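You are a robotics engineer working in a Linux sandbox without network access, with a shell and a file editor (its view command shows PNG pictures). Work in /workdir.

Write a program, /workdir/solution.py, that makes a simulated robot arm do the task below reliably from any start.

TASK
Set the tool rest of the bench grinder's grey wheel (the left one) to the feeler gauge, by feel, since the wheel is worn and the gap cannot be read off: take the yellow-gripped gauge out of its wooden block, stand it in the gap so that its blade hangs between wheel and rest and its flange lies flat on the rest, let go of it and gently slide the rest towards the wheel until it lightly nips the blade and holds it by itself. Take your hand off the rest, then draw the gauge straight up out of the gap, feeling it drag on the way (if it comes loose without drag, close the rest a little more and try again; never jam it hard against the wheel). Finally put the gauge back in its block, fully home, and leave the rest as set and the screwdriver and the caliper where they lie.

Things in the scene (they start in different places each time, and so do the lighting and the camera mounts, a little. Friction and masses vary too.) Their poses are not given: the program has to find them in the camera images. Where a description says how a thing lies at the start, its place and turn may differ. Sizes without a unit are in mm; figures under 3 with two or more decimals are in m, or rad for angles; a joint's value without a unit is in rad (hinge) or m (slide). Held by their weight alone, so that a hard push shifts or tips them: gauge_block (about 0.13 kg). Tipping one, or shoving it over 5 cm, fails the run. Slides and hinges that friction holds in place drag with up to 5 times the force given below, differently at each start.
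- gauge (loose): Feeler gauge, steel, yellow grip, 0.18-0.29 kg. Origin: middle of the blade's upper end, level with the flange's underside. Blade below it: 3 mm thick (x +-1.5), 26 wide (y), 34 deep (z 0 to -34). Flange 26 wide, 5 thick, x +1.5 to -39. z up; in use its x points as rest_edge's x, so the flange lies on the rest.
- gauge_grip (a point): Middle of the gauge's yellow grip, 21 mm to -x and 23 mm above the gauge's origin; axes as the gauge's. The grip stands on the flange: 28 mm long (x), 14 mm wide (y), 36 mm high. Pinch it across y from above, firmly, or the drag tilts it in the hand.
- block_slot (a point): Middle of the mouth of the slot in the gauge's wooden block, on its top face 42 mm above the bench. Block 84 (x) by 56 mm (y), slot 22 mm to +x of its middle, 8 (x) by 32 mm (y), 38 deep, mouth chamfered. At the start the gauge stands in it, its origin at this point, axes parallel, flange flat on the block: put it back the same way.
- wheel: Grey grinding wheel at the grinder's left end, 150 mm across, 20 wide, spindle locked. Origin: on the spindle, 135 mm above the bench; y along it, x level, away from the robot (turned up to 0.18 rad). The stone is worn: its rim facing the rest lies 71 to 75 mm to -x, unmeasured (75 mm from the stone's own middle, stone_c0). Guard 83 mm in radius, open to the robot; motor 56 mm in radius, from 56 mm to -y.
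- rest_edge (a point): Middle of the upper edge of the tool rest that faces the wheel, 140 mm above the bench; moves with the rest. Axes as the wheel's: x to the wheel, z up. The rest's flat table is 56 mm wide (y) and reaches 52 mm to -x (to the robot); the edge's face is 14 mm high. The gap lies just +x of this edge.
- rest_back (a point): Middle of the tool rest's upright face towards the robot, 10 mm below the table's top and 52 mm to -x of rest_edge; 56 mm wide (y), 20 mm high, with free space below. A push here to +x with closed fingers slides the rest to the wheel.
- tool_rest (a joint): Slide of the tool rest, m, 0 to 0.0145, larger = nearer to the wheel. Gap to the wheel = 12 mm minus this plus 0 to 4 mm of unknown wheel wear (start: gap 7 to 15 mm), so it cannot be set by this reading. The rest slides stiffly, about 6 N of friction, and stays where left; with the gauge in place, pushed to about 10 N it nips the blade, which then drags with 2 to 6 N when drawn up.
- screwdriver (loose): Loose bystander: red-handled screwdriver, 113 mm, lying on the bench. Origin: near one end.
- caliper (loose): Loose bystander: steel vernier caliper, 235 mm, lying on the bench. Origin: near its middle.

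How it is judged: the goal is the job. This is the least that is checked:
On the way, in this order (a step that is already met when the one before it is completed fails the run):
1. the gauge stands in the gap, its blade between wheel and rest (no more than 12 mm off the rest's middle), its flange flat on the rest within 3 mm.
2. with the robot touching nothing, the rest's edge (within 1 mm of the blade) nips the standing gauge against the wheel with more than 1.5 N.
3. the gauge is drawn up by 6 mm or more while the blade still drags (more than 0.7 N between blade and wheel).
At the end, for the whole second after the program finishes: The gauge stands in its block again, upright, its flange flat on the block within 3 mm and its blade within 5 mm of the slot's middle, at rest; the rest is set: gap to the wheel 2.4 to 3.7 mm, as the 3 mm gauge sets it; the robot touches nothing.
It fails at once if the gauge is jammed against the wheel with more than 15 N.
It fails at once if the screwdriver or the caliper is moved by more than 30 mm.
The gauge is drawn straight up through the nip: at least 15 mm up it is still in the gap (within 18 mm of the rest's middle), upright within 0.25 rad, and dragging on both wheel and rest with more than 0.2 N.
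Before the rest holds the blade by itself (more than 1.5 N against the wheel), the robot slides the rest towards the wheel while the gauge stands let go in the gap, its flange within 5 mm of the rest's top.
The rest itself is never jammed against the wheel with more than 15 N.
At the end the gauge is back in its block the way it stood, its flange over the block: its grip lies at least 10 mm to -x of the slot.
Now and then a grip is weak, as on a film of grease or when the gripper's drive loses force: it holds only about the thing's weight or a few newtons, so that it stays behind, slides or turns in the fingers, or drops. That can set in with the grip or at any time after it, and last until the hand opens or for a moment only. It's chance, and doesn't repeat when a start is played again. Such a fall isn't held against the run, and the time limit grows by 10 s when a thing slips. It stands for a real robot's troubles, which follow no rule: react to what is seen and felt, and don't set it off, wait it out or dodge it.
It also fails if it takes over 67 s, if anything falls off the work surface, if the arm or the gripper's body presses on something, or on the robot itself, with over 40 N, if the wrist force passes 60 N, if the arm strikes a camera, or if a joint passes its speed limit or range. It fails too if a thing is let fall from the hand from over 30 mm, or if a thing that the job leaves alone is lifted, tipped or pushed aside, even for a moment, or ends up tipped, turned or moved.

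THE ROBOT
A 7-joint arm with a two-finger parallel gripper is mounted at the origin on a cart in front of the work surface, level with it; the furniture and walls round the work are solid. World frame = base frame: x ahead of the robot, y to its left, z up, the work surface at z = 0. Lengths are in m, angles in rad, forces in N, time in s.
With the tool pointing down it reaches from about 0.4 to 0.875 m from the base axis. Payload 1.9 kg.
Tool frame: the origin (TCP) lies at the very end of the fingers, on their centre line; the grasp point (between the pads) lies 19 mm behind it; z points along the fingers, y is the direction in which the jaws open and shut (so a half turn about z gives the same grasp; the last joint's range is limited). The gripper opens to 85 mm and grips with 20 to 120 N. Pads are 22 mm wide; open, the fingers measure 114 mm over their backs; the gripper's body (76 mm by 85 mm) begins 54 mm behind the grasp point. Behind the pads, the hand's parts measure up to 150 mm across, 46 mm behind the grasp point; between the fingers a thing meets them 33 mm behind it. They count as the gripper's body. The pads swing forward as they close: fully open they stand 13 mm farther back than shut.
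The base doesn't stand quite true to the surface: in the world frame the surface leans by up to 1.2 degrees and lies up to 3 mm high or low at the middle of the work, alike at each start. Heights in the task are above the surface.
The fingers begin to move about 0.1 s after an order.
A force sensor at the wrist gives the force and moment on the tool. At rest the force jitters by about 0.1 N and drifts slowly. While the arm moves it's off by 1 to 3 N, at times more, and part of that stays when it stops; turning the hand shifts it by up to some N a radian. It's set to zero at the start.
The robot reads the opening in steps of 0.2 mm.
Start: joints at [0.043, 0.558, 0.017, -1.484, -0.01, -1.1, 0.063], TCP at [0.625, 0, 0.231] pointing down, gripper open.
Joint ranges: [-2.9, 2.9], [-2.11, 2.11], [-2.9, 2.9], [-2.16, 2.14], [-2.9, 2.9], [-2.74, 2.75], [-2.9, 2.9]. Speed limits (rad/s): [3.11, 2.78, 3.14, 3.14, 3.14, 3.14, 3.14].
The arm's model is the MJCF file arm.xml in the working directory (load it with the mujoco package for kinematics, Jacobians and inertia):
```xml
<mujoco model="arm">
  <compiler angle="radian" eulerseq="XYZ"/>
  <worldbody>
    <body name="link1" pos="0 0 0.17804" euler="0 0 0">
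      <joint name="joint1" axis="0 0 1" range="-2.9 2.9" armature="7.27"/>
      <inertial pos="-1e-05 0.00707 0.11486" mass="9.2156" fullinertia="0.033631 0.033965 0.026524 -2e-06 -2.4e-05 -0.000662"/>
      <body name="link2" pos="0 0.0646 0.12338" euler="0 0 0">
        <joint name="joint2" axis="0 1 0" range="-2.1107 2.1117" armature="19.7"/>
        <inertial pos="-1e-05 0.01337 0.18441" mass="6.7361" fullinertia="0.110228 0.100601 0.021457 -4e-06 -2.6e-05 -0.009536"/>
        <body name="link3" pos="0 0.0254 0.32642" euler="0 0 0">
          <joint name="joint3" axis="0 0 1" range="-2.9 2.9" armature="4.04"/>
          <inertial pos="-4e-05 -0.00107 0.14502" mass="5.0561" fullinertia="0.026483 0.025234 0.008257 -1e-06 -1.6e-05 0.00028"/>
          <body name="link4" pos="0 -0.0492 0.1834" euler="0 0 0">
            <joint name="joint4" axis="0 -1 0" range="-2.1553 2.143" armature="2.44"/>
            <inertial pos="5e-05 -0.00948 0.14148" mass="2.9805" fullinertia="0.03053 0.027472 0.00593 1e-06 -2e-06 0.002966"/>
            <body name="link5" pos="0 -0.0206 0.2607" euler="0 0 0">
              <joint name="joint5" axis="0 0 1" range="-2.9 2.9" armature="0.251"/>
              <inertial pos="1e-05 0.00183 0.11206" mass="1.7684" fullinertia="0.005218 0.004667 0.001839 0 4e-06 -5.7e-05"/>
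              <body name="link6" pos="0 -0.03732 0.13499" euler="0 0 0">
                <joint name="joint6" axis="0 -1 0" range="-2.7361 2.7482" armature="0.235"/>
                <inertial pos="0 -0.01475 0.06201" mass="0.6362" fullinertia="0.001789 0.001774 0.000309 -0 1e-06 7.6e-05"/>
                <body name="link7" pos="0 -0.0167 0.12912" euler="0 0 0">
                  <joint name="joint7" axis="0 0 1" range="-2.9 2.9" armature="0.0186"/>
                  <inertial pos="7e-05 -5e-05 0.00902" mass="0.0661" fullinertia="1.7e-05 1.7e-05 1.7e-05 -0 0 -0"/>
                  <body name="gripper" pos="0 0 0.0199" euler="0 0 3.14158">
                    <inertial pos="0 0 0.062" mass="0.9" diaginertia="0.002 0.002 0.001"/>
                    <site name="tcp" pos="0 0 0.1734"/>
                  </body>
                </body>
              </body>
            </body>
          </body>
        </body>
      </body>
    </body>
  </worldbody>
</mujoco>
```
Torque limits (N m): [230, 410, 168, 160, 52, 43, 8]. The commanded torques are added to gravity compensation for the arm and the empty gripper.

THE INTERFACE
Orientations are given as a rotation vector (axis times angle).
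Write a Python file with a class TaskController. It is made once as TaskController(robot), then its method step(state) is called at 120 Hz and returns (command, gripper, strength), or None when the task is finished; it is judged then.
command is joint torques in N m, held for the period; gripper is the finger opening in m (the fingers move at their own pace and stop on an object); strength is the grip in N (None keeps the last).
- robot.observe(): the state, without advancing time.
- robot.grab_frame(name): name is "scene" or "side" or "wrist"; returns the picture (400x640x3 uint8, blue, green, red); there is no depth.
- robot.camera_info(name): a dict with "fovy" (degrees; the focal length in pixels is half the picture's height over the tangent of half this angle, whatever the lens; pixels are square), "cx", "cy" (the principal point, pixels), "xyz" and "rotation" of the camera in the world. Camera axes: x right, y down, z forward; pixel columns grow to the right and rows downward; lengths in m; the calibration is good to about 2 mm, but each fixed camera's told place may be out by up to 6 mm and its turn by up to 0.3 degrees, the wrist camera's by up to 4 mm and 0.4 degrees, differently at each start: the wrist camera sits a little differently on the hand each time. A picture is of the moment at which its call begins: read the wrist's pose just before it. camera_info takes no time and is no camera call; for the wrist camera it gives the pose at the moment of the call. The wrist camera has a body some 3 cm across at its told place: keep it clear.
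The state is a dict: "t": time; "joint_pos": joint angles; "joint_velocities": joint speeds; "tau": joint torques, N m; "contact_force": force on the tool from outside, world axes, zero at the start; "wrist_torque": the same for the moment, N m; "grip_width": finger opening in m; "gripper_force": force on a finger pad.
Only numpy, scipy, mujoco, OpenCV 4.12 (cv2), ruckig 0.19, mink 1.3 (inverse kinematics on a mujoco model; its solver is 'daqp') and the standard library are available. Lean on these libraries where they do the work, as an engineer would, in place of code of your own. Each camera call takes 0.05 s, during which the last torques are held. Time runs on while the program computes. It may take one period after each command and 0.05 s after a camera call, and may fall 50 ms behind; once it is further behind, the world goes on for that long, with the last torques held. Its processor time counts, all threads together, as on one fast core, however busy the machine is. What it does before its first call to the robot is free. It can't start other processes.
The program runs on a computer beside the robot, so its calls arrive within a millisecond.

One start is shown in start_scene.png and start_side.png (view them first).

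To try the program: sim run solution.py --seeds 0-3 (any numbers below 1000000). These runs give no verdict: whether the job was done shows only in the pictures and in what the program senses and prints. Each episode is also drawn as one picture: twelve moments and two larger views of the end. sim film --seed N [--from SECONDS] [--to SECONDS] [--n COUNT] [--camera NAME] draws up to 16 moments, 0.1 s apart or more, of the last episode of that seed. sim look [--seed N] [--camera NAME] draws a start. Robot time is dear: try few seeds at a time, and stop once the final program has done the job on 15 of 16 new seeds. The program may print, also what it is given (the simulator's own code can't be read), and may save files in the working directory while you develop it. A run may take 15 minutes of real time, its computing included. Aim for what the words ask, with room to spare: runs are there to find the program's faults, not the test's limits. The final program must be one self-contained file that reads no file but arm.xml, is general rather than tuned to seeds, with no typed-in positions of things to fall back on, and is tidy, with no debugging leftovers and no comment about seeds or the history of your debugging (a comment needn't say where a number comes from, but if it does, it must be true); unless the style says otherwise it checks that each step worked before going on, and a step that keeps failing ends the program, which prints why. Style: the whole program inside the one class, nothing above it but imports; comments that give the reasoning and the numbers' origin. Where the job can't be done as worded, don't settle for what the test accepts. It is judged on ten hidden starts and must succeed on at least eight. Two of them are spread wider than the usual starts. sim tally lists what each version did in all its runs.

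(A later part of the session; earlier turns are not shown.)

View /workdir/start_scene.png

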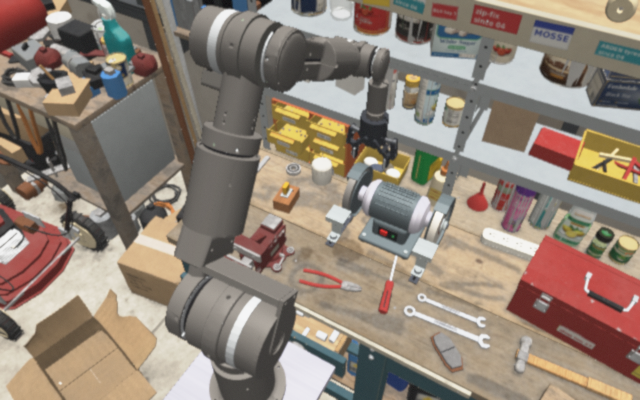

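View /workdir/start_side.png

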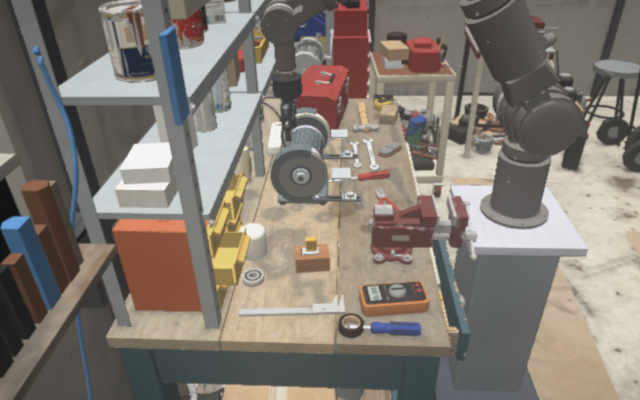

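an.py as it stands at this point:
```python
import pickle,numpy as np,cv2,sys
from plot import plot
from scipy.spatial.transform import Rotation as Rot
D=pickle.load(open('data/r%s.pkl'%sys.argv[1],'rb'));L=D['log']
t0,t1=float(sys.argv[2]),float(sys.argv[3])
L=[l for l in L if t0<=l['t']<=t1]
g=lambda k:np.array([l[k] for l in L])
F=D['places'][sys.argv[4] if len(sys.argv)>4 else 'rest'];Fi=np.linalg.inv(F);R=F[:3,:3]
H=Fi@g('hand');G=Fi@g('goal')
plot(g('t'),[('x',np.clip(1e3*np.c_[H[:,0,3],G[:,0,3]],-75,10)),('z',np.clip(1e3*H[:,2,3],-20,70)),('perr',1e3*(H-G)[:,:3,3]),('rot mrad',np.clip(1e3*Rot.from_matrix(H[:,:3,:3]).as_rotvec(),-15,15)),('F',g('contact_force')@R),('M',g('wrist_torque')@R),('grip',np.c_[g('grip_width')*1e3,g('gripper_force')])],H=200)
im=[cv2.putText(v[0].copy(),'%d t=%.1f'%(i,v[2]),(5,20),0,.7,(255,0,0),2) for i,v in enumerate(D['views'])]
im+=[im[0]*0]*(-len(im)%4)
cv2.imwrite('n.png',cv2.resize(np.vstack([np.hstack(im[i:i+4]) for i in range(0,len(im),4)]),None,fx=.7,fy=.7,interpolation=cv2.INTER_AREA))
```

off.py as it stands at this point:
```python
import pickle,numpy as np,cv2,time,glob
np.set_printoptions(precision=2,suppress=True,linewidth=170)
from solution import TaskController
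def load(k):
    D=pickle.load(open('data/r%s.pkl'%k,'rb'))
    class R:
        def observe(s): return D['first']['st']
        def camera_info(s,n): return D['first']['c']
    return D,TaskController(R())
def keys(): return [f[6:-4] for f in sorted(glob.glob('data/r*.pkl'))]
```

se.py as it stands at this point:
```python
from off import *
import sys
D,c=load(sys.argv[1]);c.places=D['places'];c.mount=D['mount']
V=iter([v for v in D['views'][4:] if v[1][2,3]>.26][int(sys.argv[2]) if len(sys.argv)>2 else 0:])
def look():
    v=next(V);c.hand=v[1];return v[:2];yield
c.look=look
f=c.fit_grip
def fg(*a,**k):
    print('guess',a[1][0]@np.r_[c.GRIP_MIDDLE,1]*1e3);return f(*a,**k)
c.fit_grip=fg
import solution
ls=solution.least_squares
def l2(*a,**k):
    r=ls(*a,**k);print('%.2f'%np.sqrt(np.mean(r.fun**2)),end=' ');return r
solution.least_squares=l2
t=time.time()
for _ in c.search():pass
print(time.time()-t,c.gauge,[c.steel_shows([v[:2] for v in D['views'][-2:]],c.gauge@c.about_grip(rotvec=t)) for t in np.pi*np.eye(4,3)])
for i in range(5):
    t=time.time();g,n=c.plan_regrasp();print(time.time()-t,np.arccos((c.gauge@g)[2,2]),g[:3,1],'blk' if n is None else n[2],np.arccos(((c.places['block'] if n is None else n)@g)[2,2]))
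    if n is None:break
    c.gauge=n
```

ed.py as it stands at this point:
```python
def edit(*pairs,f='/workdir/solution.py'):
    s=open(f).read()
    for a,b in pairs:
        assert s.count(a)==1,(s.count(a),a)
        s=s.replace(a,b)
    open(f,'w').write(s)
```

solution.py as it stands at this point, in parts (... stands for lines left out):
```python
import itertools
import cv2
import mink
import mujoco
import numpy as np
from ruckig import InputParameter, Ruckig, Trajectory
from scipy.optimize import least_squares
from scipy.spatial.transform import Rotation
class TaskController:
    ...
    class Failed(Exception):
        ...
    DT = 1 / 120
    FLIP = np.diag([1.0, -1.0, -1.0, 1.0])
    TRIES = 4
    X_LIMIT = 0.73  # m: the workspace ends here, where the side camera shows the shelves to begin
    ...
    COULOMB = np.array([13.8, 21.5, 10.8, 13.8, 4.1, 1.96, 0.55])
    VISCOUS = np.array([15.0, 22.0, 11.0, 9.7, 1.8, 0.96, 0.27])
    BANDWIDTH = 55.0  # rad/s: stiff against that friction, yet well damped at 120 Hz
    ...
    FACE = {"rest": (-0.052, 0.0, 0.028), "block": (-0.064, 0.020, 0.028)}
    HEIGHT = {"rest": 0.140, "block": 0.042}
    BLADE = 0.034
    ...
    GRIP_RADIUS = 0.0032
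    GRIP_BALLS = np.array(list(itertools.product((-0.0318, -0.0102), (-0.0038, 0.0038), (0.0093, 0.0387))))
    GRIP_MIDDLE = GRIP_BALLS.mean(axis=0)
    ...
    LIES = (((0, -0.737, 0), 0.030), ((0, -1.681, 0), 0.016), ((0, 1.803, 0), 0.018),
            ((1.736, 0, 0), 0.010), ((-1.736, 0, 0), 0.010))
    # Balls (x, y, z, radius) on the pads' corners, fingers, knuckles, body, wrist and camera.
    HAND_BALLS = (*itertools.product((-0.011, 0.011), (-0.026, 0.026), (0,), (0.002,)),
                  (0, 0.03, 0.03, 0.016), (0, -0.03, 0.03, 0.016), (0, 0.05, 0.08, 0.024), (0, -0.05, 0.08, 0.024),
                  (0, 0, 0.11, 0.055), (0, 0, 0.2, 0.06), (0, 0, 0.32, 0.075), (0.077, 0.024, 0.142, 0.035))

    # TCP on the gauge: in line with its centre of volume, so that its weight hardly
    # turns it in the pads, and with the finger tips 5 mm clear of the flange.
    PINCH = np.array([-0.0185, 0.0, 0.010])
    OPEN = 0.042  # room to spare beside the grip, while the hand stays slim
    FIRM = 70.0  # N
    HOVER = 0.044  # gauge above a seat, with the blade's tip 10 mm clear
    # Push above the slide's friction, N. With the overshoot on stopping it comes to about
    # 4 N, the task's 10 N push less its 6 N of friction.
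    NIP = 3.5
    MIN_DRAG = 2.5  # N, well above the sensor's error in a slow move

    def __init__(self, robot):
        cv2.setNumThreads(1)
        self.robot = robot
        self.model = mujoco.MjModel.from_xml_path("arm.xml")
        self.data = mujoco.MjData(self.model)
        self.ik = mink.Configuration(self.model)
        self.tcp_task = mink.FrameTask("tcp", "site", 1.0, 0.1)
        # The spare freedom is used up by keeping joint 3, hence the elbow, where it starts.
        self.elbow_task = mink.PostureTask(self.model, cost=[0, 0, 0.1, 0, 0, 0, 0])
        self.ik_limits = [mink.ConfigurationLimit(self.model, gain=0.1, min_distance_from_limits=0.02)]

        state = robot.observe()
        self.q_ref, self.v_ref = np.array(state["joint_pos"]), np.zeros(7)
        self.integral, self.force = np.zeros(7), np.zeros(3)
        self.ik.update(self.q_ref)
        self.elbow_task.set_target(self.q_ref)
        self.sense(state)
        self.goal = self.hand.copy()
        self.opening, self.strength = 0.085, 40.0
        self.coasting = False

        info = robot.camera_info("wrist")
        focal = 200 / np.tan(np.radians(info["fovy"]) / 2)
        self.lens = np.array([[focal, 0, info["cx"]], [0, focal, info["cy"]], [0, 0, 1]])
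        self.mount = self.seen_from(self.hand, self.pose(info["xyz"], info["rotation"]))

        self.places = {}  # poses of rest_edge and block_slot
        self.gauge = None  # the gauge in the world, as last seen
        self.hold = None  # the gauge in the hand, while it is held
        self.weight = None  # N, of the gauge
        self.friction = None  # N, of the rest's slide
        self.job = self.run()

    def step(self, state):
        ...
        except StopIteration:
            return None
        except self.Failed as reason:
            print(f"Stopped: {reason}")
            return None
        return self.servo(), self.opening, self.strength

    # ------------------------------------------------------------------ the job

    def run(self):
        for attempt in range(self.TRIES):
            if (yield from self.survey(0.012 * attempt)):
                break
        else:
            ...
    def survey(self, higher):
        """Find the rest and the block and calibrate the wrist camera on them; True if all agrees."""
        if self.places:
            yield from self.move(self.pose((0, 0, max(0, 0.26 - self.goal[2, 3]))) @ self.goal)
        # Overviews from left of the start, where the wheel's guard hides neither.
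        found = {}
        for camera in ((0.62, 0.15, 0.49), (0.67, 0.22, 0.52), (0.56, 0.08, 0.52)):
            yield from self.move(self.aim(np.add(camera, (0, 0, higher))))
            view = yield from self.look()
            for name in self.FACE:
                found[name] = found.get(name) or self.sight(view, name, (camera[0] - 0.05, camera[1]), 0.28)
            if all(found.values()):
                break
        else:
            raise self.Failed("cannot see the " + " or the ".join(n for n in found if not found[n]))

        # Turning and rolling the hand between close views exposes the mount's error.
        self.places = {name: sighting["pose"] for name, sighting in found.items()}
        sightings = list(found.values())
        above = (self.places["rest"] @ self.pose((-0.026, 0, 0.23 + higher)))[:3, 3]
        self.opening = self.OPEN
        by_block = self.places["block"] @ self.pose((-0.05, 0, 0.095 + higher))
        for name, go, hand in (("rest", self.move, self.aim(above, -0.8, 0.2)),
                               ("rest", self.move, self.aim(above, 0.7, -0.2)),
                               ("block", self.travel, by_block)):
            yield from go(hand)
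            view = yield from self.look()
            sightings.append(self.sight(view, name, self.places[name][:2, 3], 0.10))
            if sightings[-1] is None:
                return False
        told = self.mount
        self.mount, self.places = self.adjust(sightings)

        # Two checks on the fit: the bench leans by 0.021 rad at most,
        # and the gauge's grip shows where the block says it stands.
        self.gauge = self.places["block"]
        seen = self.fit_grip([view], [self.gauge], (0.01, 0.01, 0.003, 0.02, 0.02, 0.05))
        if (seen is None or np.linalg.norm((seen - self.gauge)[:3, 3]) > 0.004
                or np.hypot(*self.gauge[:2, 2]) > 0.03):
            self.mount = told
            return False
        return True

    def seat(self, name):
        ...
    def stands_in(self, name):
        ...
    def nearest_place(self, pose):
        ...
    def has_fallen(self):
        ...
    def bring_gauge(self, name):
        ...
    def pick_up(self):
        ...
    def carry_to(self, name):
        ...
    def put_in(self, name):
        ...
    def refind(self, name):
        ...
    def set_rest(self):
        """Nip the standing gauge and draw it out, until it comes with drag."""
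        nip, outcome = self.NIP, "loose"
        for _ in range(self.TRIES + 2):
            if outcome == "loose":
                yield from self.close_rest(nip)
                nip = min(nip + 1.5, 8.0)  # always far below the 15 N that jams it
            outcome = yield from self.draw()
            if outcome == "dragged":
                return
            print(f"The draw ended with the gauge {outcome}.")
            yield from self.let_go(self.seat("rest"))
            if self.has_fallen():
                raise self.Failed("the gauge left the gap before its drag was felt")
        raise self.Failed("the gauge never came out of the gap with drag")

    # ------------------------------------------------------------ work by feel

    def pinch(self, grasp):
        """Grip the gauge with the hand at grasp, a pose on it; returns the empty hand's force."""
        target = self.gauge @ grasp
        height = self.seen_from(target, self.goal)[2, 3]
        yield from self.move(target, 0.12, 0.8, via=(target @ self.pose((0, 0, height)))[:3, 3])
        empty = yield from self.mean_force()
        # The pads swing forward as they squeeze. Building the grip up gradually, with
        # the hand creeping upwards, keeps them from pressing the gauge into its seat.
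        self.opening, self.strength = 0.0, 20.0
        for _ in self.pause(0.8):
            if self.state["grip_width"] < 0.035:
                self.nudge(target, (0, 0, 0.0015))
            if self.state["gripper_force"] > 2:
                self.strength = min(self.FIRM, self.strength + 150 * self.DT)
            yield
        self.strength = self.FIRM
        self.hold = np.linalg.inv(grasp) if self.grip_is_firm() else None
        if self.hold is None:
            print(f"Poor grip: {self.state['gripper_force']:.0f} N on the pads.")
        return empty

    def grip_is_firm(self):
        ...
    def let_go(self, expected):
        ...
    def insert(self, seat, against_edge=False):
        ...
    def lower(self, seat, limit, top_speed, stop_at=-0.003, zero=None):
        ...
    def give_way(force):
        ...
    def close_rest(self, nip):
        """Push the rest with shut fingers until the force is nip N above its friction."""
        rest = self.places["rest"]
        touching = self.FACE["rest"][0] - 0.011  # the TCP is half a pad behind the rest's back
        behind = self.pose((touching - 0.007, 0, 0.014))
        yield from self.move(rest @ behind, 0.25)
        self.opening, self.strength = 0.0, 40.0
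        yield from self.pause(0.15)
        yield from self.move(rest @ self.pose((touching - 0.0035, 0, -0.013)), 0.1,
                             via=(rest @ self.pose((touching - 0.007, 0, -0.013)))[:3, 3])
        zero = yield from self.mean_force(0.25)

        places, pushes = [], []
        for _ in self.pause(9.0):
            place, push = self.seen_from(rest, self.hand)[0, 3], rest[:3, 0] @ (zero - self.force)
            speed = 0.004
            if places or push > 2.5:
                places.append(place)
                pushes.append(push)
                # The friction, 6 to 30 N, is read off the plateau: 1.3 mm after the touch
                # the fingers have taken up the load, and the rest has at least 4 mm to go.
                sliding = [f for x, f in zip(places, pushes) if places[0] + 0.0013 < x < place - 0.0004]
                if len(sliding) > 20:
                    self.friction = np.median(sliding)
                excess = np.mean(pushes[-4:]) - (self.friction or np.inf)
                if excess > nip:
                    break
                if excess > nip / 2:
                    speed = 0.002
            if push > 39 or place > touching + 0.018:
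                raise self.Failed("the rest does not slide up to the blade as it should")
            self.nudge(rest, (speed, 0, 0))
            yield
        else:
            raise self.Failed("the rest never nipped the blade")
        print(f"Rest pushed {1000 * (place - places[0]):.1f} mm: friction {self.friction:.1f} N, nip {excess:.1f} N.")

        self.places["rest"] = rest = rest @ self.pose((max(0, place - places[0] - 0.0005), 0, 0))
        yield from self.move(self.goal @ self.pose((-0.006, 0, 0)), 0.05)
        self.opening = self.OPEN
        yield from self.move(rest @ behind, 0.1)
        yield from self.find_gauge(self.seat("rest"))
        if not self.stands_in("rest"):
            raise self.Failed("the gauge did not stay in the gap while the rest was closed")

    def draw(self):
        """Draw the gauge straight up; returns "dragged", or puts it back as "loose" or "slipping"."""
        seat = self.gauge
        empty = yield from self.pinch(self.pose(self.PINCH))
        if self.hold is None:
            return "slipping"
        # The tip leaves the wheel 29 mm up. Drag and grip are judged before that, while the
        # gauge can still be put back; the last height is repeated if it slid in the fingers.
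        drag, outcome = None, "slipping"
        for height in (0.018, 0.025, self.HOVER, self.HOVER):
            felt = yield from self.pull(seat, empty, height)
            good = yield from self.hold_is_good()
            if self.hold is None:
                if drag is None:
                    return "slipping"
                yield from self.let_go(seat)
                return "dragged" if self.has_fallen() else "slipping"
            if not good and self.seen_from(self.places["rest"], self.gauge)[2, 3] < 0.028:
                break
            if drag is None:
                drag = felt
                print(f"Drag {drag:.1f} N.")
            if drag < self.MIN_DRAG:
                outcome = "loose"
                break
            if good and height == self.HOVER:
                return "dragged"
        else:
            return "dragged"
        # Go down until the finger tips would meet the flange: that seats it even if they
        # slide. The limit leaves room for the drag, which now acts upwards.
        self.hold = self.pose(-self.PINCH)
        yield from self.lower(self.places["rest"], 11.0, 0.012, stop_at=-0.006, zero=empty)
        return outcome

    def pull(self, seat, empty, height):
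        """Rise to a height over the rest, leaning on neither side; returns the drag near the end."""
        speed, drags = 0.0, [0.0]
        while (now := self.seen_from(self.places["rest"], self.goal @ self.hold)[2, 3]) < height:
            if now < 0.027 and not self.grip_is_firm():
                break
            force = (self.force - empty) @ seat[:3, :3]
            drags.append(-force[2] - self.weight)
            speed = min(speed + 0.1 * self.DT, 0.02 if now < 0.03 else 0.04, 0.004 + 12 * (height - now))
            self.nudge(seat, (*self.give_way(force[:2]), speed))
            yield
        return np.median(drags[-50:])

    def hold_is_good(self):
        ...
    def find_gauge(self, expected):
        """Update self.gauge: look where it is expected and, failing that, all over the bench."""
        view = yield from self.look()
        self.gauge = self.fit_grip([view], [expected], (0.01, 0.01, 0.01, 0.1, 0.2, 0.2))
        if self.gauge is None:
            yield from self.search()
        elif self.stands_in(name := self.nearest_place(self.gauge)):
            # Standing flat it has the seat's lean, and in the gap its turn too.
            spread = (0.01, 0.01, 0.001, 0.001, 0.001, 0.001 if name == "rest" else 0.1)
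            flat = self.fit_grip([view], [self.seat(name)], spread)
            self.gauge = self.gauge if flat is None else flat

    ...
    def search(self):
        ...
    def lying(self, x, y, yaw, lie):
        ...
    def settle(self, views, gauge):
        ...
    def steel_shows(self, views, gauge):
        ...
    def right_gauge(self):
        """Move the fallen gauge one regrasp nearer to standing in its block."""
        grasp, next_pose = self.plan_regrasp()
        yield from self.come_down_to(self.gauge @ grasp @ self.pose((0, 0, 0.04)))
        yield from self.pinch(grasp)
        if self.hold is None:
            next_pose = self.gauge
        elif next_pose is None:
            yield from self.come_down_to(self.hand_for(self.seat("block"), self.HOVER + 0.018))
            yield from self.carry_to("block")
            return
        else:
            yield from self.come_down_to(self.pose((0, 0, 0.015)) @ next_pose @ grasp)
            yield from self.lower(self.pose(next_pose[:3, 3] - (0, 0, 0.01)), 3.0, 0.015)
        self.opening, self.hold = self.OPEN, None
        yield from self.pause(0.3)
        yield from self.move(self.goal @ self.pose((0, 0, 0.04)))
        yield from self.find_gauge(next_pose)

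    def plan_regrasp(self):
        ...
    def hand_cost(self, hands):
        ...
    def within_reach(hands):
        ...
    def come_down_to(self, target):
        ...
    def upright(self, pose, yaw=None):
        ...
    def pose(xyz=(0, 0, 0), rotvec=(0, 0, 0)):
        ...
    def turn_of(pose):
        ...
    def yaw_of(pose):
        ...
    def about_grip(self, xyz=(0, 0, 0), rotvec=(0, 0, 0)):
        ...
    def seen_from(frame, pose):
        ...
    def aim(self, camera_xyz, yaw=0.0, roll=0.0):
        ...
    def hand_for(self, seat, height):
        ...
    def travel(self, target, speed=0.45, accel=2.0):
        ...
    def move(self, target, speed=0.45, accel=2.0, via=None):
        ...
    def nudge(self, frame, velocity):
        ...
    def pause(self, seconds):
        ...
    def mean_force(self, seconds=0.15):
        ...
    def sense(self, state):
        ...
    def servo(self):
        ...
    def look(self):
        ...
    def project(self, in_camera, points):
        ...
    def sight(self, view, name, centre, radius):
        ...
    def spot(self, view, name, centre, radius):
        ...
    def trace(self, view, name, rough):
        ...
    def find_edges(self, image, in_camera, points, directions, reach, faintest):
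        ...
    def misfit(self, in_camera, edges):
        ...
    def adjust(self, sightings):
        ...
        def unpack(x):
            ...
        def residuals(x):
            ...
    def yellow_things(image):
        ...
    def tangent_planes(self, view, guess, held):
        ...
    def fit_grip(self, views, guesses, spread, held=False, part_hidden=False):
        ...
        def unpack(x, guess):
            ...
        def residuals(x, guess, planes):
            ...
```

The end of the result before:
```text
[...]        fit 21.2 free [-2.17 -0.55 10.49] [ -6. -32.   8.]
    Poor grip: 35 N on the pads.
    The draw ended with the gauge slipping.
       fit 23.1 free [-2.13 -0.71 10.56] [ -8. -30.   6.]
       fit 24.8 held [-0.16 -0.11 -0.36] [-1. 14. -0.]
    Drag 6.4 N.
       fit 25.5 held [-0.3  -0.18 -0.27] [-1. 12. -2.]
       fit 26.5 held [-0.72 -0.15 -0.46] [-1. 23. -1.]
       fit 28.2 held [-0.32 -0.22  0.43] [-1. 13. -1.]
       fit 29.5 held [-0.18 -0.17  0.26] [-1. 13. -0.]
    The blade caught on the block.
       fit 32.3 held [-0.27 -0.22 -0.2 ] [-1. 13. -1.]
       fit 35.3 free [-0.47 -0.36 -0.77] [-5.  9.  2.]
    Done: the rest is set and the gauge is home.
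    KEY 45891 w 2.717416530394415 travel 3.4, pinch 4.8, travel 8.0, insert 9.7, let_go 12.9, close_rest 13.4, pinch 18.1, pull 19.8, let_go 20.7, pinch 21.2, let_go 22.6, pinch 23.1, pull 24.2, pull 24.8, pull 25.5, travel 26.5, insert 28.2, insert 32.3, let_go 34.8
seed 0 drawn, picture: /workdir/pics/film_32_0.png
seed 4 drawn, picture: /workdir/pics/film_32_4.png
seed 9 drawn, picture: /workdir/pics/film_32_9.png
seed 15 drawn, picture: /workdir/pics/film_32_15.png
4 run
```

```bash
cd /workdir; python an.py 45891 19 30; python -c "
from off import *
D,c=load('46921');T=[]
for v in D['views'][-2:]:
    im=cv2.resize(v[0],None,fx=1.3,fy=1.3)
    for t in c.yellow_things(v[0]):
        cv2.polylines(im,[(t[1]*1.3).round().astype(np.int32)],True,(255,0,0))
    T.append(im)
cv2.imwrite('n.png',np.hstack(T))"; python se.py 46921 2>&1 | cut -c1-400 | head -5
```

View /workdir/n.png

View /workdir/m.png

```text
Looking for the gauge.
Traceback (most recent call last):
  File "/workdir/se.py", line 18, in <module>
    for _ in c.search():pass
             ~~~~~~~~^^
```

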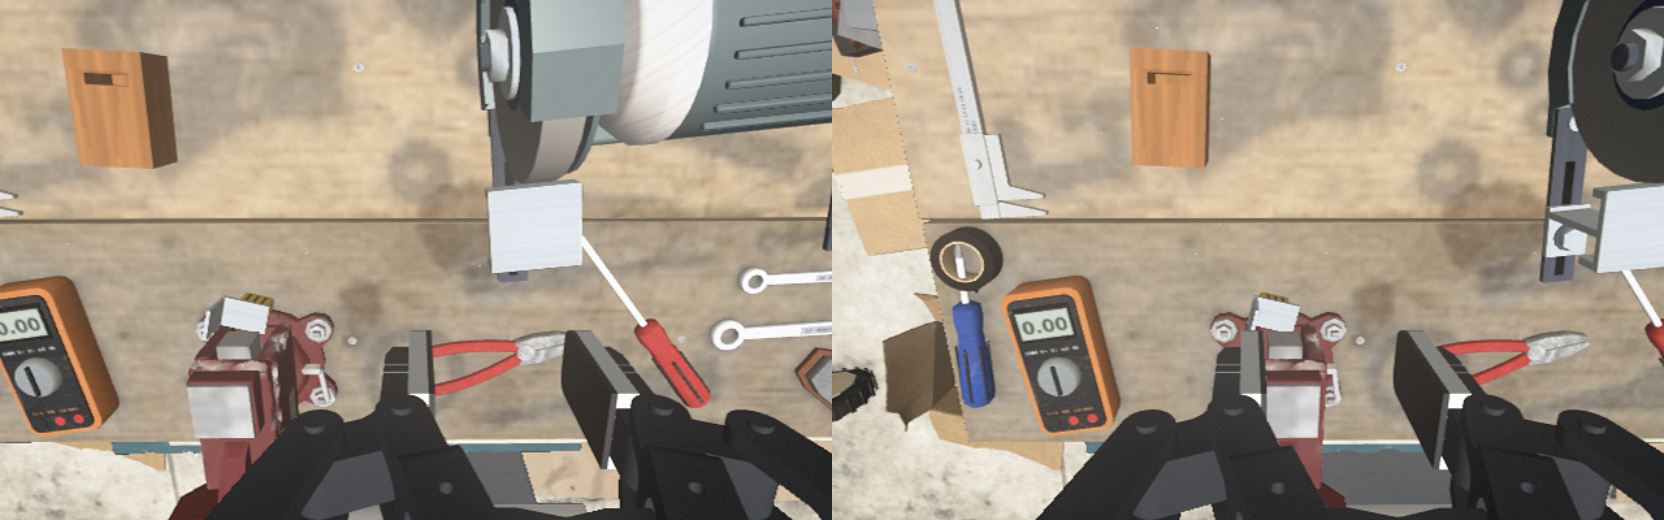

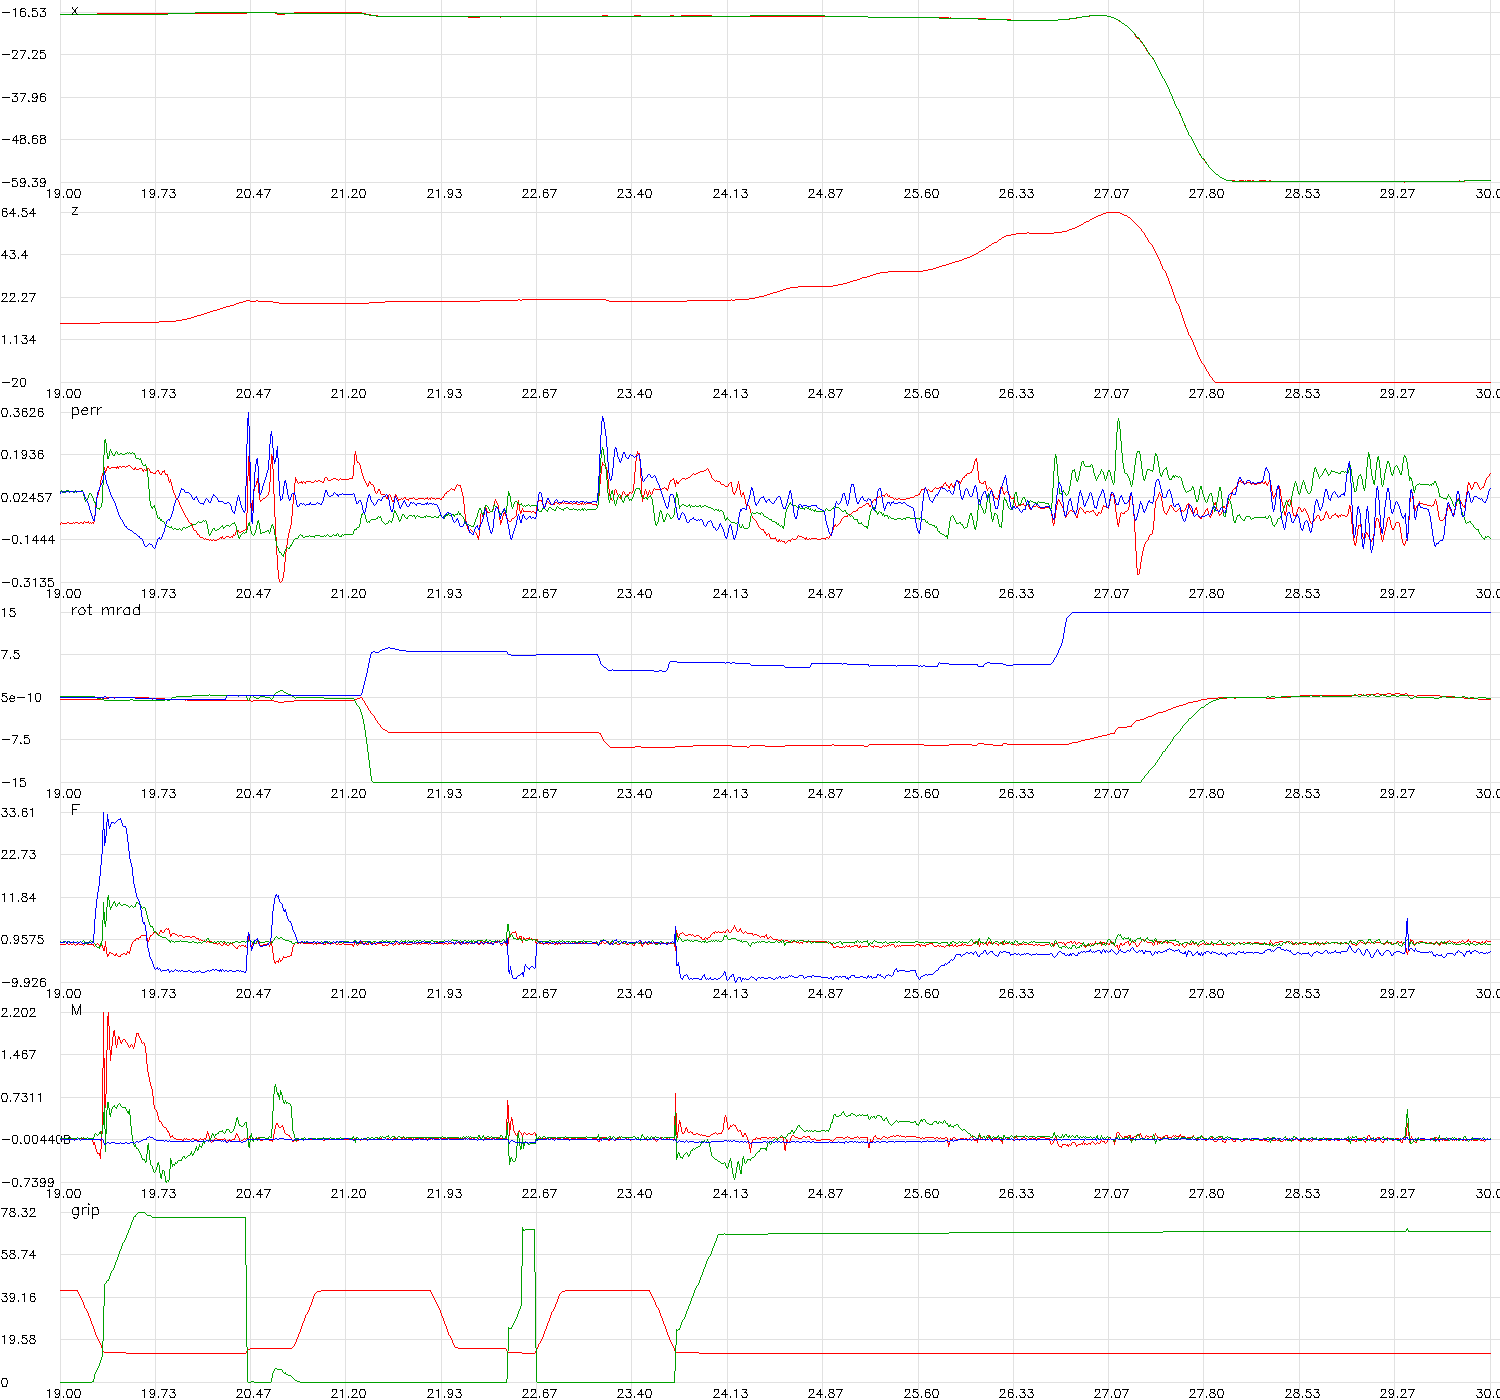

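```bash
cd /workdir; python - <<'E'
from ed import edit
s=open('solution.py').read()
def between(a,b): i=s.index(a);return s[i:s.index(b,i)]
edit(('finger tips 5 mm clear of the flange.','finger tips 8 mm above the flange, because\n    # the camera gives heights only to a few millimetres.'),('0.0, 0.010])','0.0, 0.013])'),
('(touching - 0.007, 0, 0.014)','(touching - 0.007, 0, 0.017)'),
('(touching - 0.0035, 0, -0.013)','(touching - 0.0035, 0, -0.012)'),('(touching - 0.007, 0, -0.013)','(touching - 0.007, 0, -0.012)'),
('min(nip + 1.5, 8.0)','min(nip + 1.0, 6.5)'),
('''        self.friction = None  # N, of the rest's slide
''','''        self.friction = None  # N, of the rest's slide
        self.drag_felt = False
'''),
(between('    def draw(','    def pull('),'''    def draw(self):
        """Draw the gauge straight up; returns "dragged", "loose" (put back) or "slipping".

        A slipping gauge is left hanging in the nip, to be gripped afresh there: pushing
        it back down with a weak grip would cant it and wedge it against the wheel.
        """
        start, rest = self.gauge, self.places["rest"]
        empty = yield from self.pinch(self.pose(self.PINCH))
        if self.hold is None:
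            return "slipping"
        # Drag and grip are judged while the blade is still nipped. The last height is
        # repeated in case the gauge has slid down in the fingers.
        first = 0.018 if self.drag_felt else max(0.018, self.seen_from(rest, start)[2, 3] + 0.006)
        for height in (first, 0.024, self.HOVER, self.HOVER):
            drag = yield from self.pull(start, empty, height)
            good = yield from self.hold_is_good()
            if self.hold is None or (not good and self.seen_from(rest, self.gauge)[2, 3] < self.NIPPED):
                return "slipping"
            if not self.drag_felt:
                print(f"Drag {drag:.1f} N.")
                if drag < self.MIN_DRAG:
                    yield from self.lower(rest, 2.5 + self.MIN_DRAG, 0.02, zero=empty)
                    return "loose"
                self.drag_felt = True
            if good and height == self.HOVER:
                break
        return "dragged"

'''),
('if now < 0.027 and','if now < self.NIPPED and'),
('''    # Push above the slide''','''    NIPPED = 0.0265  # gauge above the rest, 2.5 mm before the tip passes the spindle's level
    # Push above the slide'''),
('''            if self.has_fallen():
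                raise self.Failed("the gauge left''','''            if self.has_fallen():
                if self.drag_felt:
                    return
                raise self.Failed("the gauge left'''),
('self.nudge(target, (0, 0, 0.0015))','self.nudge(target, (*self.give_way((self.force - empty) @ target[:3, :2]), 0.0015))'),
(between('        elif self.stands_in(name :=','    # ---------------------------------------------------------'),'''        elif not self.has_fallen():
            # Standing flat it has the seat's height and lean; in the gap it has the rest's turn.
            name = self.nearest_place(self.gauge)
            free = (0.001, 0.001, 0.001) if self.stands_in(name) else (0.01, 0.05, 0.2)
            closer = self.fit_grip([view], [self.seat(name)], (0.01, 0.01, *free, 0.001 if name == "rest" else 0.1))
            self.gauge = self.gauge if closer is None else closer

'''),
('''        yield from self.find_gauge(next_pose)
''','''        view = yield from self.look()
        self.gauge = self.fit_grip([view], [next_pose], (0.002, 0.002, 0.002, 0.02, 0.02, 0.02), part_hidden=True)
        if self.gauge is None:
            yield from self.search()
'''))
E
sed -n 1,470p solution.py
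```

```text
import itertools

import cv2
import mink
import mujoco
import numpy as np
from ruckig import InputParameter, Ruckig, Trajectory
from scipy.optimize import least_squares
from scipy.spatial.transform import Rotation


class TaskController:
    """Sets the grinder's left tool rest to the feeler gauge, by feel.

    The job is a generator, run(), that yields once per control period and moves
    self.goal, the pose the servo tracks. Poses are 4x4 matrices. The "hand" frame
    is the tool frame turned over, z up and x towards the camera, so that it is
    parallel to the gauge, the block or the rest when working on them. A "seat" is
    the gauge's pose when it stands in the block or in the gap.
    """

    class Failed(Exception):
        """A step cannot be completed; the message says why."""

    DT = 1 / 120
    FLIP = np.diag([1.0, -1.0, -1.0, 1.0])
    TRIES = 4
    X_LIMIT = 0.73  # m: the workspace ends here, where the side camera shows the shelves to begin

    # Joint friction in N m and N m s/rad, fitted to logged free moves of this arm.
    COULOMB = np.array([13.8, 21.5, 10.8, 13.8, 4.1, 1.96, 0.55])
    VISCOUS = np.array([15.0, 22.0, 11.0, 9.7, 1.8, 0.96, 0.27])
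    BANDWIDTH = 55.0  # rad/s: stiff against that friction, yet well damped at 120 Hz

    # From the task: the top faces (back x, front x, half width) about rest_edge and
    # block_slot, their heights above the bench, and the blade's length.
    FACE = {"rest": (-0.052, 0.0, 0.028), "block": (-0.064, 0.020, 0.028)}
    HEIGHT = {"rest": 0.140, "block": 0.042}
    BLADE = 0.034
    # The grip as the camera sees it is the hull of eight balls, fitted to pictures.
    GRIP_RADIUS = 0.0032
    GRIP_BALLS = np.array(list(itertools.product((-0.0318, -0.0102), (-0.0038, 0.0038), (0.0093, 0.0387))))
    GRIP_MIDDLE = GRIP_BALLS.mean(axis=0)
    # Rotation vector and height of the grip's middle when the gauge lies on a face of its
    # hull: on blade tip and flange, on its back, its front and either side.
    LIES = (((0, -0.737, 0), 0.030), ((0, -1.681, 0), 0.016), ((0, 1.803, 0), 0.018),
            ((1.736, 0, 0), 0.010), ((-1.736, 0, 0), 0.010))
    # Balls (x, y, z, radius) on the pads' corners, fingers, knuckles, body, wrist and camera.
    HAND_BALLS = (*itertools.product((-0.011, 0.011), (-0.026, 0.026), (0,), (0.002,)),
                  (0, 0.03, 0.03, 0.016), (0, -0.03, 0.03, 0.016), (0, 0.05, 0.08, 0.024), (0, -0.05, 0.08, 0.024),
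                  (0, 0, 0.11, 0.055), (0, 0, 0.2, 0.06), (0, 0, 0.32, 0.075), (0.077, 0.024, 0.142, 0.035))

    # TCP on the gauge: in line with its centre of volume, so that its weight hardly
    # turns it in the pads, and with the finger tips 8 mm above the flange, because
    # the camera gives heights only to a few millimetres.
    PINCH = np.array([-0.0185, 0.0, 0.013])
    OPEN = 0.042  # room to spare beside the grip, while the hand stays slim
    FIRM = 70.0  # N
    HOVER = 0.044  # gauge above a seat, with the blade's tip 10 mm clear
    NIPPED = 0.0265  # gauge above the rest, 2.5 mm before the tip passes the spindle's level
    # Push above the slide's friction, N. With the overshoot on stopping it comes to about
    # 4 N, the task's 10 N push less its 6 N of friction.
    NIP = 3.5
    MIN_DRAG = 2.5  # N, well above the sensor's error in a slow move

    def __init__(self, robot):
        cv2.setNumThreads(1)
        self.robot = robot
        self.model = mujoco.MjModel.from_xml_path("arm.xml")
        self.data = mujoco.MjData(self.model)
        self.ik = mink.Configuration(self.model)
        self.tcp_task = mink.FrameTask("tcp", "site", 1.0, 0.1)
        # The spare freedom is used up by keeping joint 3, hence the elbow, where it starts.
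        self.elbow_task = mink.PostureTask(self.model, cost=[0, 0, 0.1, 0, 0, 0, 0])
        self.ik_limits = [mink.ConfigurationLimit(self.model, gain=0.1, min_distance_from_limits=0.02)]

        state = robot.observe()
        self.q_ref, self.v_ref = np.array(state["joint_pos"]), np.zeros(7)
        self.integral, self.force = np.zeros(7), np.zeros(3)
        self.ik.update(self.q_ref)
        self.elbow_task.set_target(self.q_ref)
        self.sense(state)
        self.goal = self.hand.copy()
        self.opening, self.strength = 0.085, 40.0
        self.coasting = False

        info = robot.camera_info("wrist")
        focal = 200 / np.tan(np.radians(info["fovy"]) / 2)
        self.lens = np.array([[focal, 0, info["cx"]], [0, focal, info["cy"]], [0, 0, 1]])
        self.mount = self.seen_from(self.hand, self.pose(info["xyz"], info["rotation"]))

        self.places = {}  # poses of rest_edge and block_slot
        self.gauge = None  # the gauge in the world, as last seen
        self.hold = None  # the gauge in the hand, while it is held
        self.weight = None  # N, of the gauge
        self.friction = None  # N, of the rest's slide
        self.drag_felt = False
        self.job = self.run()

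    def step(self, state):
        self.sense(state)
        try:
            next(self.job)
        except StopIteration:
            return None
        except self.Failed as reason:
            print(f"Stopped: {reason}")
            return None
        return self.servo(), self.opening, self.strength

    # ------------------------------------------------------------------ the job

    def run(self):
        for attempt in range(self.TRIES):
            if (yield from self.survey(0.012 * attempt)):
                break
        else:
            raise self.Failed("the pictures of the rest, the block and the gauge do not agree")
        yield from self.bring_gauge("rest")
        yield from self.set_rest()
        yield from self.bring_gauge("block")
        yield from self.move(self.goal @ self.pose((0, 0, 0.07)))
        print("Done: the rest is set and the gauge is home.")

    def survey(self, higher):
        """Find the rest and the block and calibrate the wrist camera on them; True if all agrees."""
        if self.places:
            yield from self.move(self.pose((0, 0, max(0, 0.26 - self.goal[2, 3]))) @ self.goal)
        # Overviews from left of the start, where the wheel's guard hides neither.
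        found = {}
        for camera in ((0.62, 0.15, 0.49), (0.67, 0.22, 0.52), (0.56, 0.08, 0.52)):
            yield from self.move(self.aim(np.add(camera, (0, 0, higher))))
            view = yield from self.look()
            for name in self.FACE:
                found[name] = found.get(name) or self.sight(view, name, (camera[0] - 0.05, camera[1]), 0.28)
            if all(found.values()):
                break
        else:
            raise self.Failed("cannot see the " + " or the ".join(n for n in found if not found[n]))

        # Turning and rolling the hand between close views exposes the mount's error.
        self.places = {name: sighting["pose"] for name, sighting in found.items()}
        sightings = list(found.values())
        above = (self.places["rest"] @ self.pose((-0.026, 0, 0.23 + higher)))[:3, 3]
        self.opening = self.OPEN
        by_block = self.places["block"] @ self.pose((-0.05, 0, 0.095 + higher))
        for name, go, hand in (("rest", self.move, self.aim(above, -0.8, 0.2)),
                               ("rest", self.move, self.aim(above, 0.7, -0.2)),
                               ("block", self.travel, by_block)):
            yield from go(hand)
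            view = yield from self.look()
            sightings.append(self.sight(view, name, self.places[name][:2, 3], 0.10))
            if sightings[-1] is None:
                return False
        told = self.mount
        self.mount, self.places = self.adjust(sightings)

        # Two checks on the fit: the bench leans by 0.021 rad at most,
        # and the gauge's grip shows where the block says it stands.
        self.gauge = self.places["block"]
        seen = self.fit_grip([view], [self.gauge], (0.01, 0.01, 0.003, 0.02, 0.02, 0.05))
        if (seen is None or np.linalg.norm((seen - self.gauge)[:3, 3]) > 0.004
                or np.hypot(*self.gauge[:2, 2]) > 0.03):
            self.mount = told
            return False
        return True

    def seat(self, name):
        # 3.3 mm past the edge leaves the blade about 2 mm each way in the narrowest gap.
        return self.places[name] @ self.pose((0.0033 if name == "rest" else 0, 0, 0))

    def stands_in(self, name):
        """Whether the gauge, as last seen, is upright and down on that seat."""
        off = self.seen_from(self.seat(name), self.gauge)
        room = (0.010, 0.010, 0.003) if name == "rest" else (0.004, 0.0045, 0.003)
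        return (abs(off[:3, 3]) < room).all() and np.linalg.norm(self.turn_of(off)) < 0.15

    def nearest_place(self, pose):
        return min(self.places, key=lambda name: np.linalg.norm((self.places[name] - pose)[:3, 3]))

    def has_fallen(self):
        """Whether the gauge, as last seen, has its blade in neither the slot nor the gap."""
        off = self.seen_from(self.seat(self.nearest_place(self.gauge)), self.gauge)
        return np.linalg.norm(off[:3, 3]) > self.BLADE or np.linalg.norm(self.turn_of(off)) > 0.35

    def bring_gauge(self, name):
        """Stand the gauge in a seat and let go of it, from wherever it is."""
        for _ in range(2 * self.TRIES):
            if self.hold is None:
                yield from self.right_gauge() if self.has_fallen() else self.pick_up()
            if self.hold is not None:
                yield from self.carry_to(name)
            if self.hold is None and self.stands_in(name):
                return
        raise self.Failed(f"could not stand the gauge on the {name}")

    def pick_up(self):
        """Lift the gauge out of its seat and weigh it; put it back if the grip is poor."""
        name = self.nearest_place(self.gauge)
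        empty = yield from self.pinch(self.pose(self.PINCH))
        if self.hold is not None:
            yield from self.move(self.goal @ self.pose((0, 0, self.HOVER)), 0.1, 0.6)
            self.weight = (empty - (yield from self.mean_force()))[2]
            if (yield from self.hold_is_good()):
                return
        yield from self.put_in(name)

    def carry_to(self, name):
        """One attempt to carry the held gauge to a seat and leave it there."""
        # Arrive high enough to clear the seat even if the gauge slides down on the way.
        yield from self.travel(self.hand_for(self.seat(name), self.HOVER + 0.018), 0.35, 0.8)
        yield from self.hold_is_good()
        if name == "rest" and self.hold is not None and abs(self.turn_of(self.hold)[1]) > 0.25:
            # The hand cannot lean so far beside the guard: grip afresh in the block.
            yield from self.carry_to("block")
        else:
            yield from self.put_in(name)

    def put_in(self, name):
        """Seat the gauge from just above, and open only once it is down or gone."""
        for _ in range(self.TRIES):
            if self.hold is None or (yield from self.insert(self.seat(name), against_edge=name == "rest")):
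                break
            yield from self.hold_is_good()
            if self.hold is None or self.stands_in(name):
                break
            print(f"The blade caught on the {name}.")
            yield from self.move(self.pose((0, 0, self.HOVER)) @ self.goal, 0.06, 0.6)
            yield from self.refind(name)
            yield from self.move(self.hand_for(self.seat(name), self.HOVER + 0.018), accel=0.8)
            yield from self.hold_is_good()
        else:
            raise self.Failed(f"the blade keeps catching on the {name}")
        yield from self.let_go(self.seat(name))

    def refind(self, name):
        """Look at the block or the rest again, in case it has been shifted."""
        yield from self.move(self.places[name] @ self.pose((-0.075, 0, 0.14)), accel=0.8)
        sighting = self.sight((yield from self.look()), name, self.places[name][:2, 3], 0.12)
        if sighting:
            shift = self.seen_from(self.places[name], sighting["pose"])
            self.places[name] = self.places[name] @ self.pose((*shift[:2, 3], 0), (0, 0, self.turn_of(shift)[2]))

    def set_rest(self):
        """Nip the standing gauge and draw it out, until it comes with drag."""
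        nip, outcome = self.NIP, "loose"
        for _ in range(self.TRIES + 2):
            if outcome == "loose":
                yield from self.close_rest(nip)
                nip = min(nip + 1.0, 6.5)  # always far below the 15 N that jams it
            outcome = yield from self.draw()
            if outcome == "dragged":
                return
            print(f"The draw ended with the gauge {outcome}.")
            yield from self.let_go(self.seat("rest"))
            if self.has_fallen():
                if self.drag_felt:
                    return
                raise self.Failed("the gauge left the gap before its drag was felt")
        raise self.Failed("the gauge never came out of the gap with drag")

    # ------------------------------------------------------------ work by feel

    def pinch(self, grasp):
        """Grip the gauge with the hand at grasp, a pose on it; returns the empty hand's force."""
        target = self.gauge @ grasp
        height = self.seen_from(target, self.goal)[2, 3]
        yield from self.move(target, 0.12, 0.8, via=(target @ self.pose((0, 0, height)))[:3, 3])
        empty = yield from self.mean_force()
        # The pads swing forward as they squeeze. Building the grip up gradually, with
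        # the hand creeping upwards, keeps them from pressing the gauge into its seat.
        self.opening, self.strength = 0.0, 20.0
        for _ in self.pause(0.8):
            if self.state["grip_width"] < 0.035:
                self.nudge(target, (*self.give_way((self.force - empty) @ target[:3, :2]), 0.0015))
            if self.state["gripper_force"] > 2:
                self.strength = min(self.FIRM, self.strength + 150 * self.DT)
            yield
        self.strength = self.FIRM
        self.hold = np.linalg.inv(grasp) if self.grip_is_firm() else None
        if self.hold is None:
            print(f"Poor grip: {self.state['gripper_force']:.0f} N on the pads.")
        return empty

    def grip_is_firm(self):
        """Whether the pads are on the 14 by 28 mm grip with most of the force ordered."""
        return 0.009 < self.state["grip_width"] < 0.031 and self.state["gripper_force"] > 0.7 * self.FIRM

    def let_go(self, expected):
        """Open the fingers and see where the gauge is."""
        self.opening, self.hold = self.OPEN, None
        yield from self.pause(0.4)
        yield from self.find_gauge(expected)

    def insert(self, seat, against_edge=False):
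        """Lower the held gauge into a seat; True if the flange came down on it."""
        height = min(self.HOVER, self.seen_from(seat, self.hand @ self.hold)[2, 3])
        yield from self.move(self.hand_for(seat, height), 0.08, 0.6)
        height = yield from self.lower(seat, 2.5, 0.04, stop_at=0.003 if against_edge else -0.003)
        if against_edge and height < 0.005:
            # With the blade at the rest's edge the gauge rides along with the rest, and
            # the push shows just one plateau of friction before the nip.
            zero = yield from self.mean_force()
            for _ in self.pause(0.8):
                if seat[:3, 0] @ (self.force - zero) > 1.2:
                    break
                self.nudge(seat, (-0.004, 0, 0))
                yield
            height = yield from self.lower(seat, 2.5, 0.04, zero=zero)
        return abs(height) < 0.0025

    def lower(self, seat, limit, top_speed, stop_at=-0.003, zero=None):
        """Descend, yielding sideways, until resisted by limit N; returns the gauge's height."""
        if zero is None:
            zero = yield from self.mean_force()
        speed = 0.0
        while True:
            height = self.seen_from(seat, self.goal @ self.hold)[2, 3]
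            force = (self.force - zero) @ seat[:3, :3]
            dropped = self.state["grip_width"] < 0.009
            if dropped or force[2] > limit or np.hypot(*force[:2]) > 6 or height < stop_at:
                return height
            # Slow where steel may be met: as the tip passes the mouth and as the flange lands.
            allowed = min(0.014 + 8 * max(0, abs(height - self.BLADE) - 0.002),
                          0.006 + 8 * max(0, height - max(stop_at, 0.001)), top_speed)
            speed = min(speed + 0.4 * self.DT, allowed)
            self.nudge(seat, (*self.give_way(force[:2]), -speed))
            yield

    @staticmethod
    def give_way(force):
        """Speed that relieves a side force in about 0.1 s on the nip's roughly 20 N/mm."""
        return np.clip(0.0006 * (force - np.clip(force, -0.3, 0.3)), -0.004, 0.004)

    def close_rest(self, nip):
        """Push the rest with shut fingers until the force is nip N above its friction."""
        rest = self.places["rest"]
        touching = self.FACE["rest"][0] - 0.011  # the TCP is half a pad behind the rest's back
        behind = self.pose((touching - 0.007, 0, 0.017))
        yield from self.move(rest @ behind, 0.25)
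        self.opening, self.strength = 0.0, 40.0
        yield from self.pause(0.15)
        yield from self.move(rest @ self.pose((touching - 0.0035, 0, -0.012)), 0.1,
                             via=(rest @ self.pose((touching - 0.007, 0, -0.012)))[:3, 3])
        zero = yield from self.mean_force(0.25)

        places, pushes = [], []
        for _ in self.pause(9.0):
            place, push = self.seen_from(rest, self.hand)[0, 3], rest[:3, 0] @ (zero - self.force)
            speed = 0.004
            if places or push > 2.5:
                places.append(place)
                pushes.append(push)
                # The friction, 6 to 30 N, is read off the plateau: 1.3 mm after the touch
                # the fingers have taken up the load, and the rest has at least 4 mm to go.
                sliding = [f for x, f in zip(places, pushes) if places[0] + 0.0013 < x < place - 0.0004]
                if len(sliding) > 20:
                    self.friction = np.median(sliding)
                excess = np.mean(pushes[-4:]) - (self.friction or np.inf)
                if excess > nip:
                    break
                if excess > nip / 2:
                    speed = 0.002
            if push > 39 or place > touching + 0.018:
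                raise self.Failed("the rest does not slide up to the blade as it should")
            self.nudge(rest, (speed, 0, 0))
            yield
        else:
            raise self.Failed("the rest never nipped the blade")
        print(f"Rest pushed {1000 * (place - places[0]):.1f} mm: friction {self.friction:.1f} N, nip {excess:.1f} N.")

        self.places["rest"] = rest = rest @ self.pose((max(0, place - places[0] - 0.0005), 0, 0))
        yield from self.move(self.goal @ self.pose((-0.006, 0, 0)), 0.05)
        self.opening = self.OPEN
        yield from self.move(rest @ behind, 0.1)
        yield from self.find_gauge(self.seat("rest"))
        if not self.stands_in("rest"):
            raise self.Failed("the gauge did not stay in the gap while the rest was closed")

    def draw(self):
        """Draw the gauge straight up; returns "dragged", "loose" (put back) or "slipping".

        A slipping gauge is left hanging in the nip, to be gripped afresh there: pushing
        it back down with a weak grip would cant it and wedge it against the wheel.
        """
        start, rest = self.gauge, self.places["rest"]
        empty = yield from self.pinch(self.pose(self.PINCH))
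        if self.hold is None:
            return "slipping"
        # Drag and grip are judged while the blade is still nipped. The last height is
        # repeated in case the gauge has slid down in the fingers.
        first = 0.018 if self.drag_felt else max(0.018, self.seen_from(rest, start)[2, 3] + 0.006)
        for height in (first, 0.024, self.HOVER, self.HOVER):
            drag = yield from self.pull(start, empty, height)
            good = yield from self.hold_is_good()
            if self.hold is None or (not good and self.seen_from(rest, self.gauge)[2, 3] < self.NIPPED):
                return "slipping"
            if not self.drag_felt:
                print(f"Drag {drag:.1f} N.")
                if drag < self.MIN_DRAG:
                    yield from self.lower(rest, 2.5 + self.MIN_DRAG, 0.02, zero=empty)
                    return "loose"
                self.drag_felt = True
            if good and height == self.HOVER:
                break
        return "dragged"

    def pull(self, seat, empty, height):
        """Rise to a height over the rest, leaning on neither side; returns the drag near the end."""
        speed, drags = 0.0, [0.0]
        while (now := self.seen_from(self.places["rest"], self.goal @ self.hold)[2, 3]) < height:
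            if now < self.NIPPED and not self.grip_is_firm():
                break
            force = (self.force - empty) @ seat[:3, :3]
            drags.append(-force[2] - self.weight)
            speed = min(speed + 0.1 * self.DT, 0.02 if now < 0.03 else 0.04, 0.004 + 12 * (height - now))
            self.nudge(seat, (*self.give_way(force[:2]), speed))
            yield
        return np.median(drags[-50:])

    def hold_is_good(self):
        """Look at the gauge in the fingers and update self.hold; True if firm and unmoved."""
        view = yield from self.look()
        if self.state["grip_width"] < 0.009:
            print("The gauge has slipped out of the fingers.")
            self.hold = None
            return False
        # Between flat pads it can only slide along them and turn about their normal.
        believed = self.hand @ self.hold
        normal = abs(self.hold[1, :3])
        guesses = [believed] + [believed @ self.about_grip((0, 0, -0.01), turn * normal) for turn in (0, -0.4, 0.4)]
        seen = self.fit_grip([view], guesses, np.r_[0.0103 - 0.01 * normal, 0.005 + 0.3 * normal], held=True)
        # If the picture is no help, the old belief stands and touch has the last word.
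        moved = np.eye(4) if seen is None else self.seen_from(believed, seen)
        along, down, turn = np.hypot(*moved[:2, 3]), -moved[2, 3], self.turn_of(moved) @ normal
        slipped = along > 0.0013 or abs(down) > 0.0025 or abs(turn) > 0.05
        if slipped:
            print(f"The gauge has moved {1000 * np.hypot(along, down):.1f} mm and {turn:.2f} rad in the fingers.")
        self.hold = self.hold @ (moved if slipped else self.pose((0, 0, -down)))
        self.gauge = self.hand @ self.hold
        return self.grip_is_firm() and not slipped

    def find_gauge(self, expected):
        """Update self.gauge: look where it is expected and, failing that, all over the bench."""
        view = yield from self.look()
        self.gauge = self.fit_grip([view], [expected], (0.01, 0.01, 0.01, 0.1, 0.2, 0.2))
        if self.gauge is None:
            yield from self.search()
        elif not self.has_fallen():
            # Standing flat it has the seat's height and lean; in the gap it has the rest's turn.
            name = self.nearest_place(self.gauge)
            free = (0.001, 0.001, 0.001) if self.stands_in(name) else (0.01, 0.05, 0.2)
            closer = self.fit_grip([view], [self.seat(name)], (0.01, 0.01, *free, 0.001 if name == "rest" else 0.1))
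            self.gauge = self.gauge if closer is None else closer

    # ----------------------------------------------------------- a fallen gauge

    def search(self):
        """Find the gauge anywhere on the work area, from two overviews."""
        print("Looking for the gauge.")
        yield from self.move(self.upright(self.goal))
        views, rays = [], []
        for x, y, z in ((0.05, 0.07, 0.29), (0.05, 0.24, 0.29)):
            yield from self.move(self.aim(self.places["rest"][:3, 3] + (x, y, z)))
            views.append((yield from self.look()))
            camera = self.hand @ self.mount
            centres = [(hulls[1].min(axis=0) + hulls[1].max(axis=0)) / 2 for hulls in self.yellow_things(views[-1][0])]
            rays.append([(self.lens @ np.linalg.inv(camera)[:3], np.float64(centre)) for centre in centres])

        for (first, here), (second, there) in itertools.product(*rays):
```

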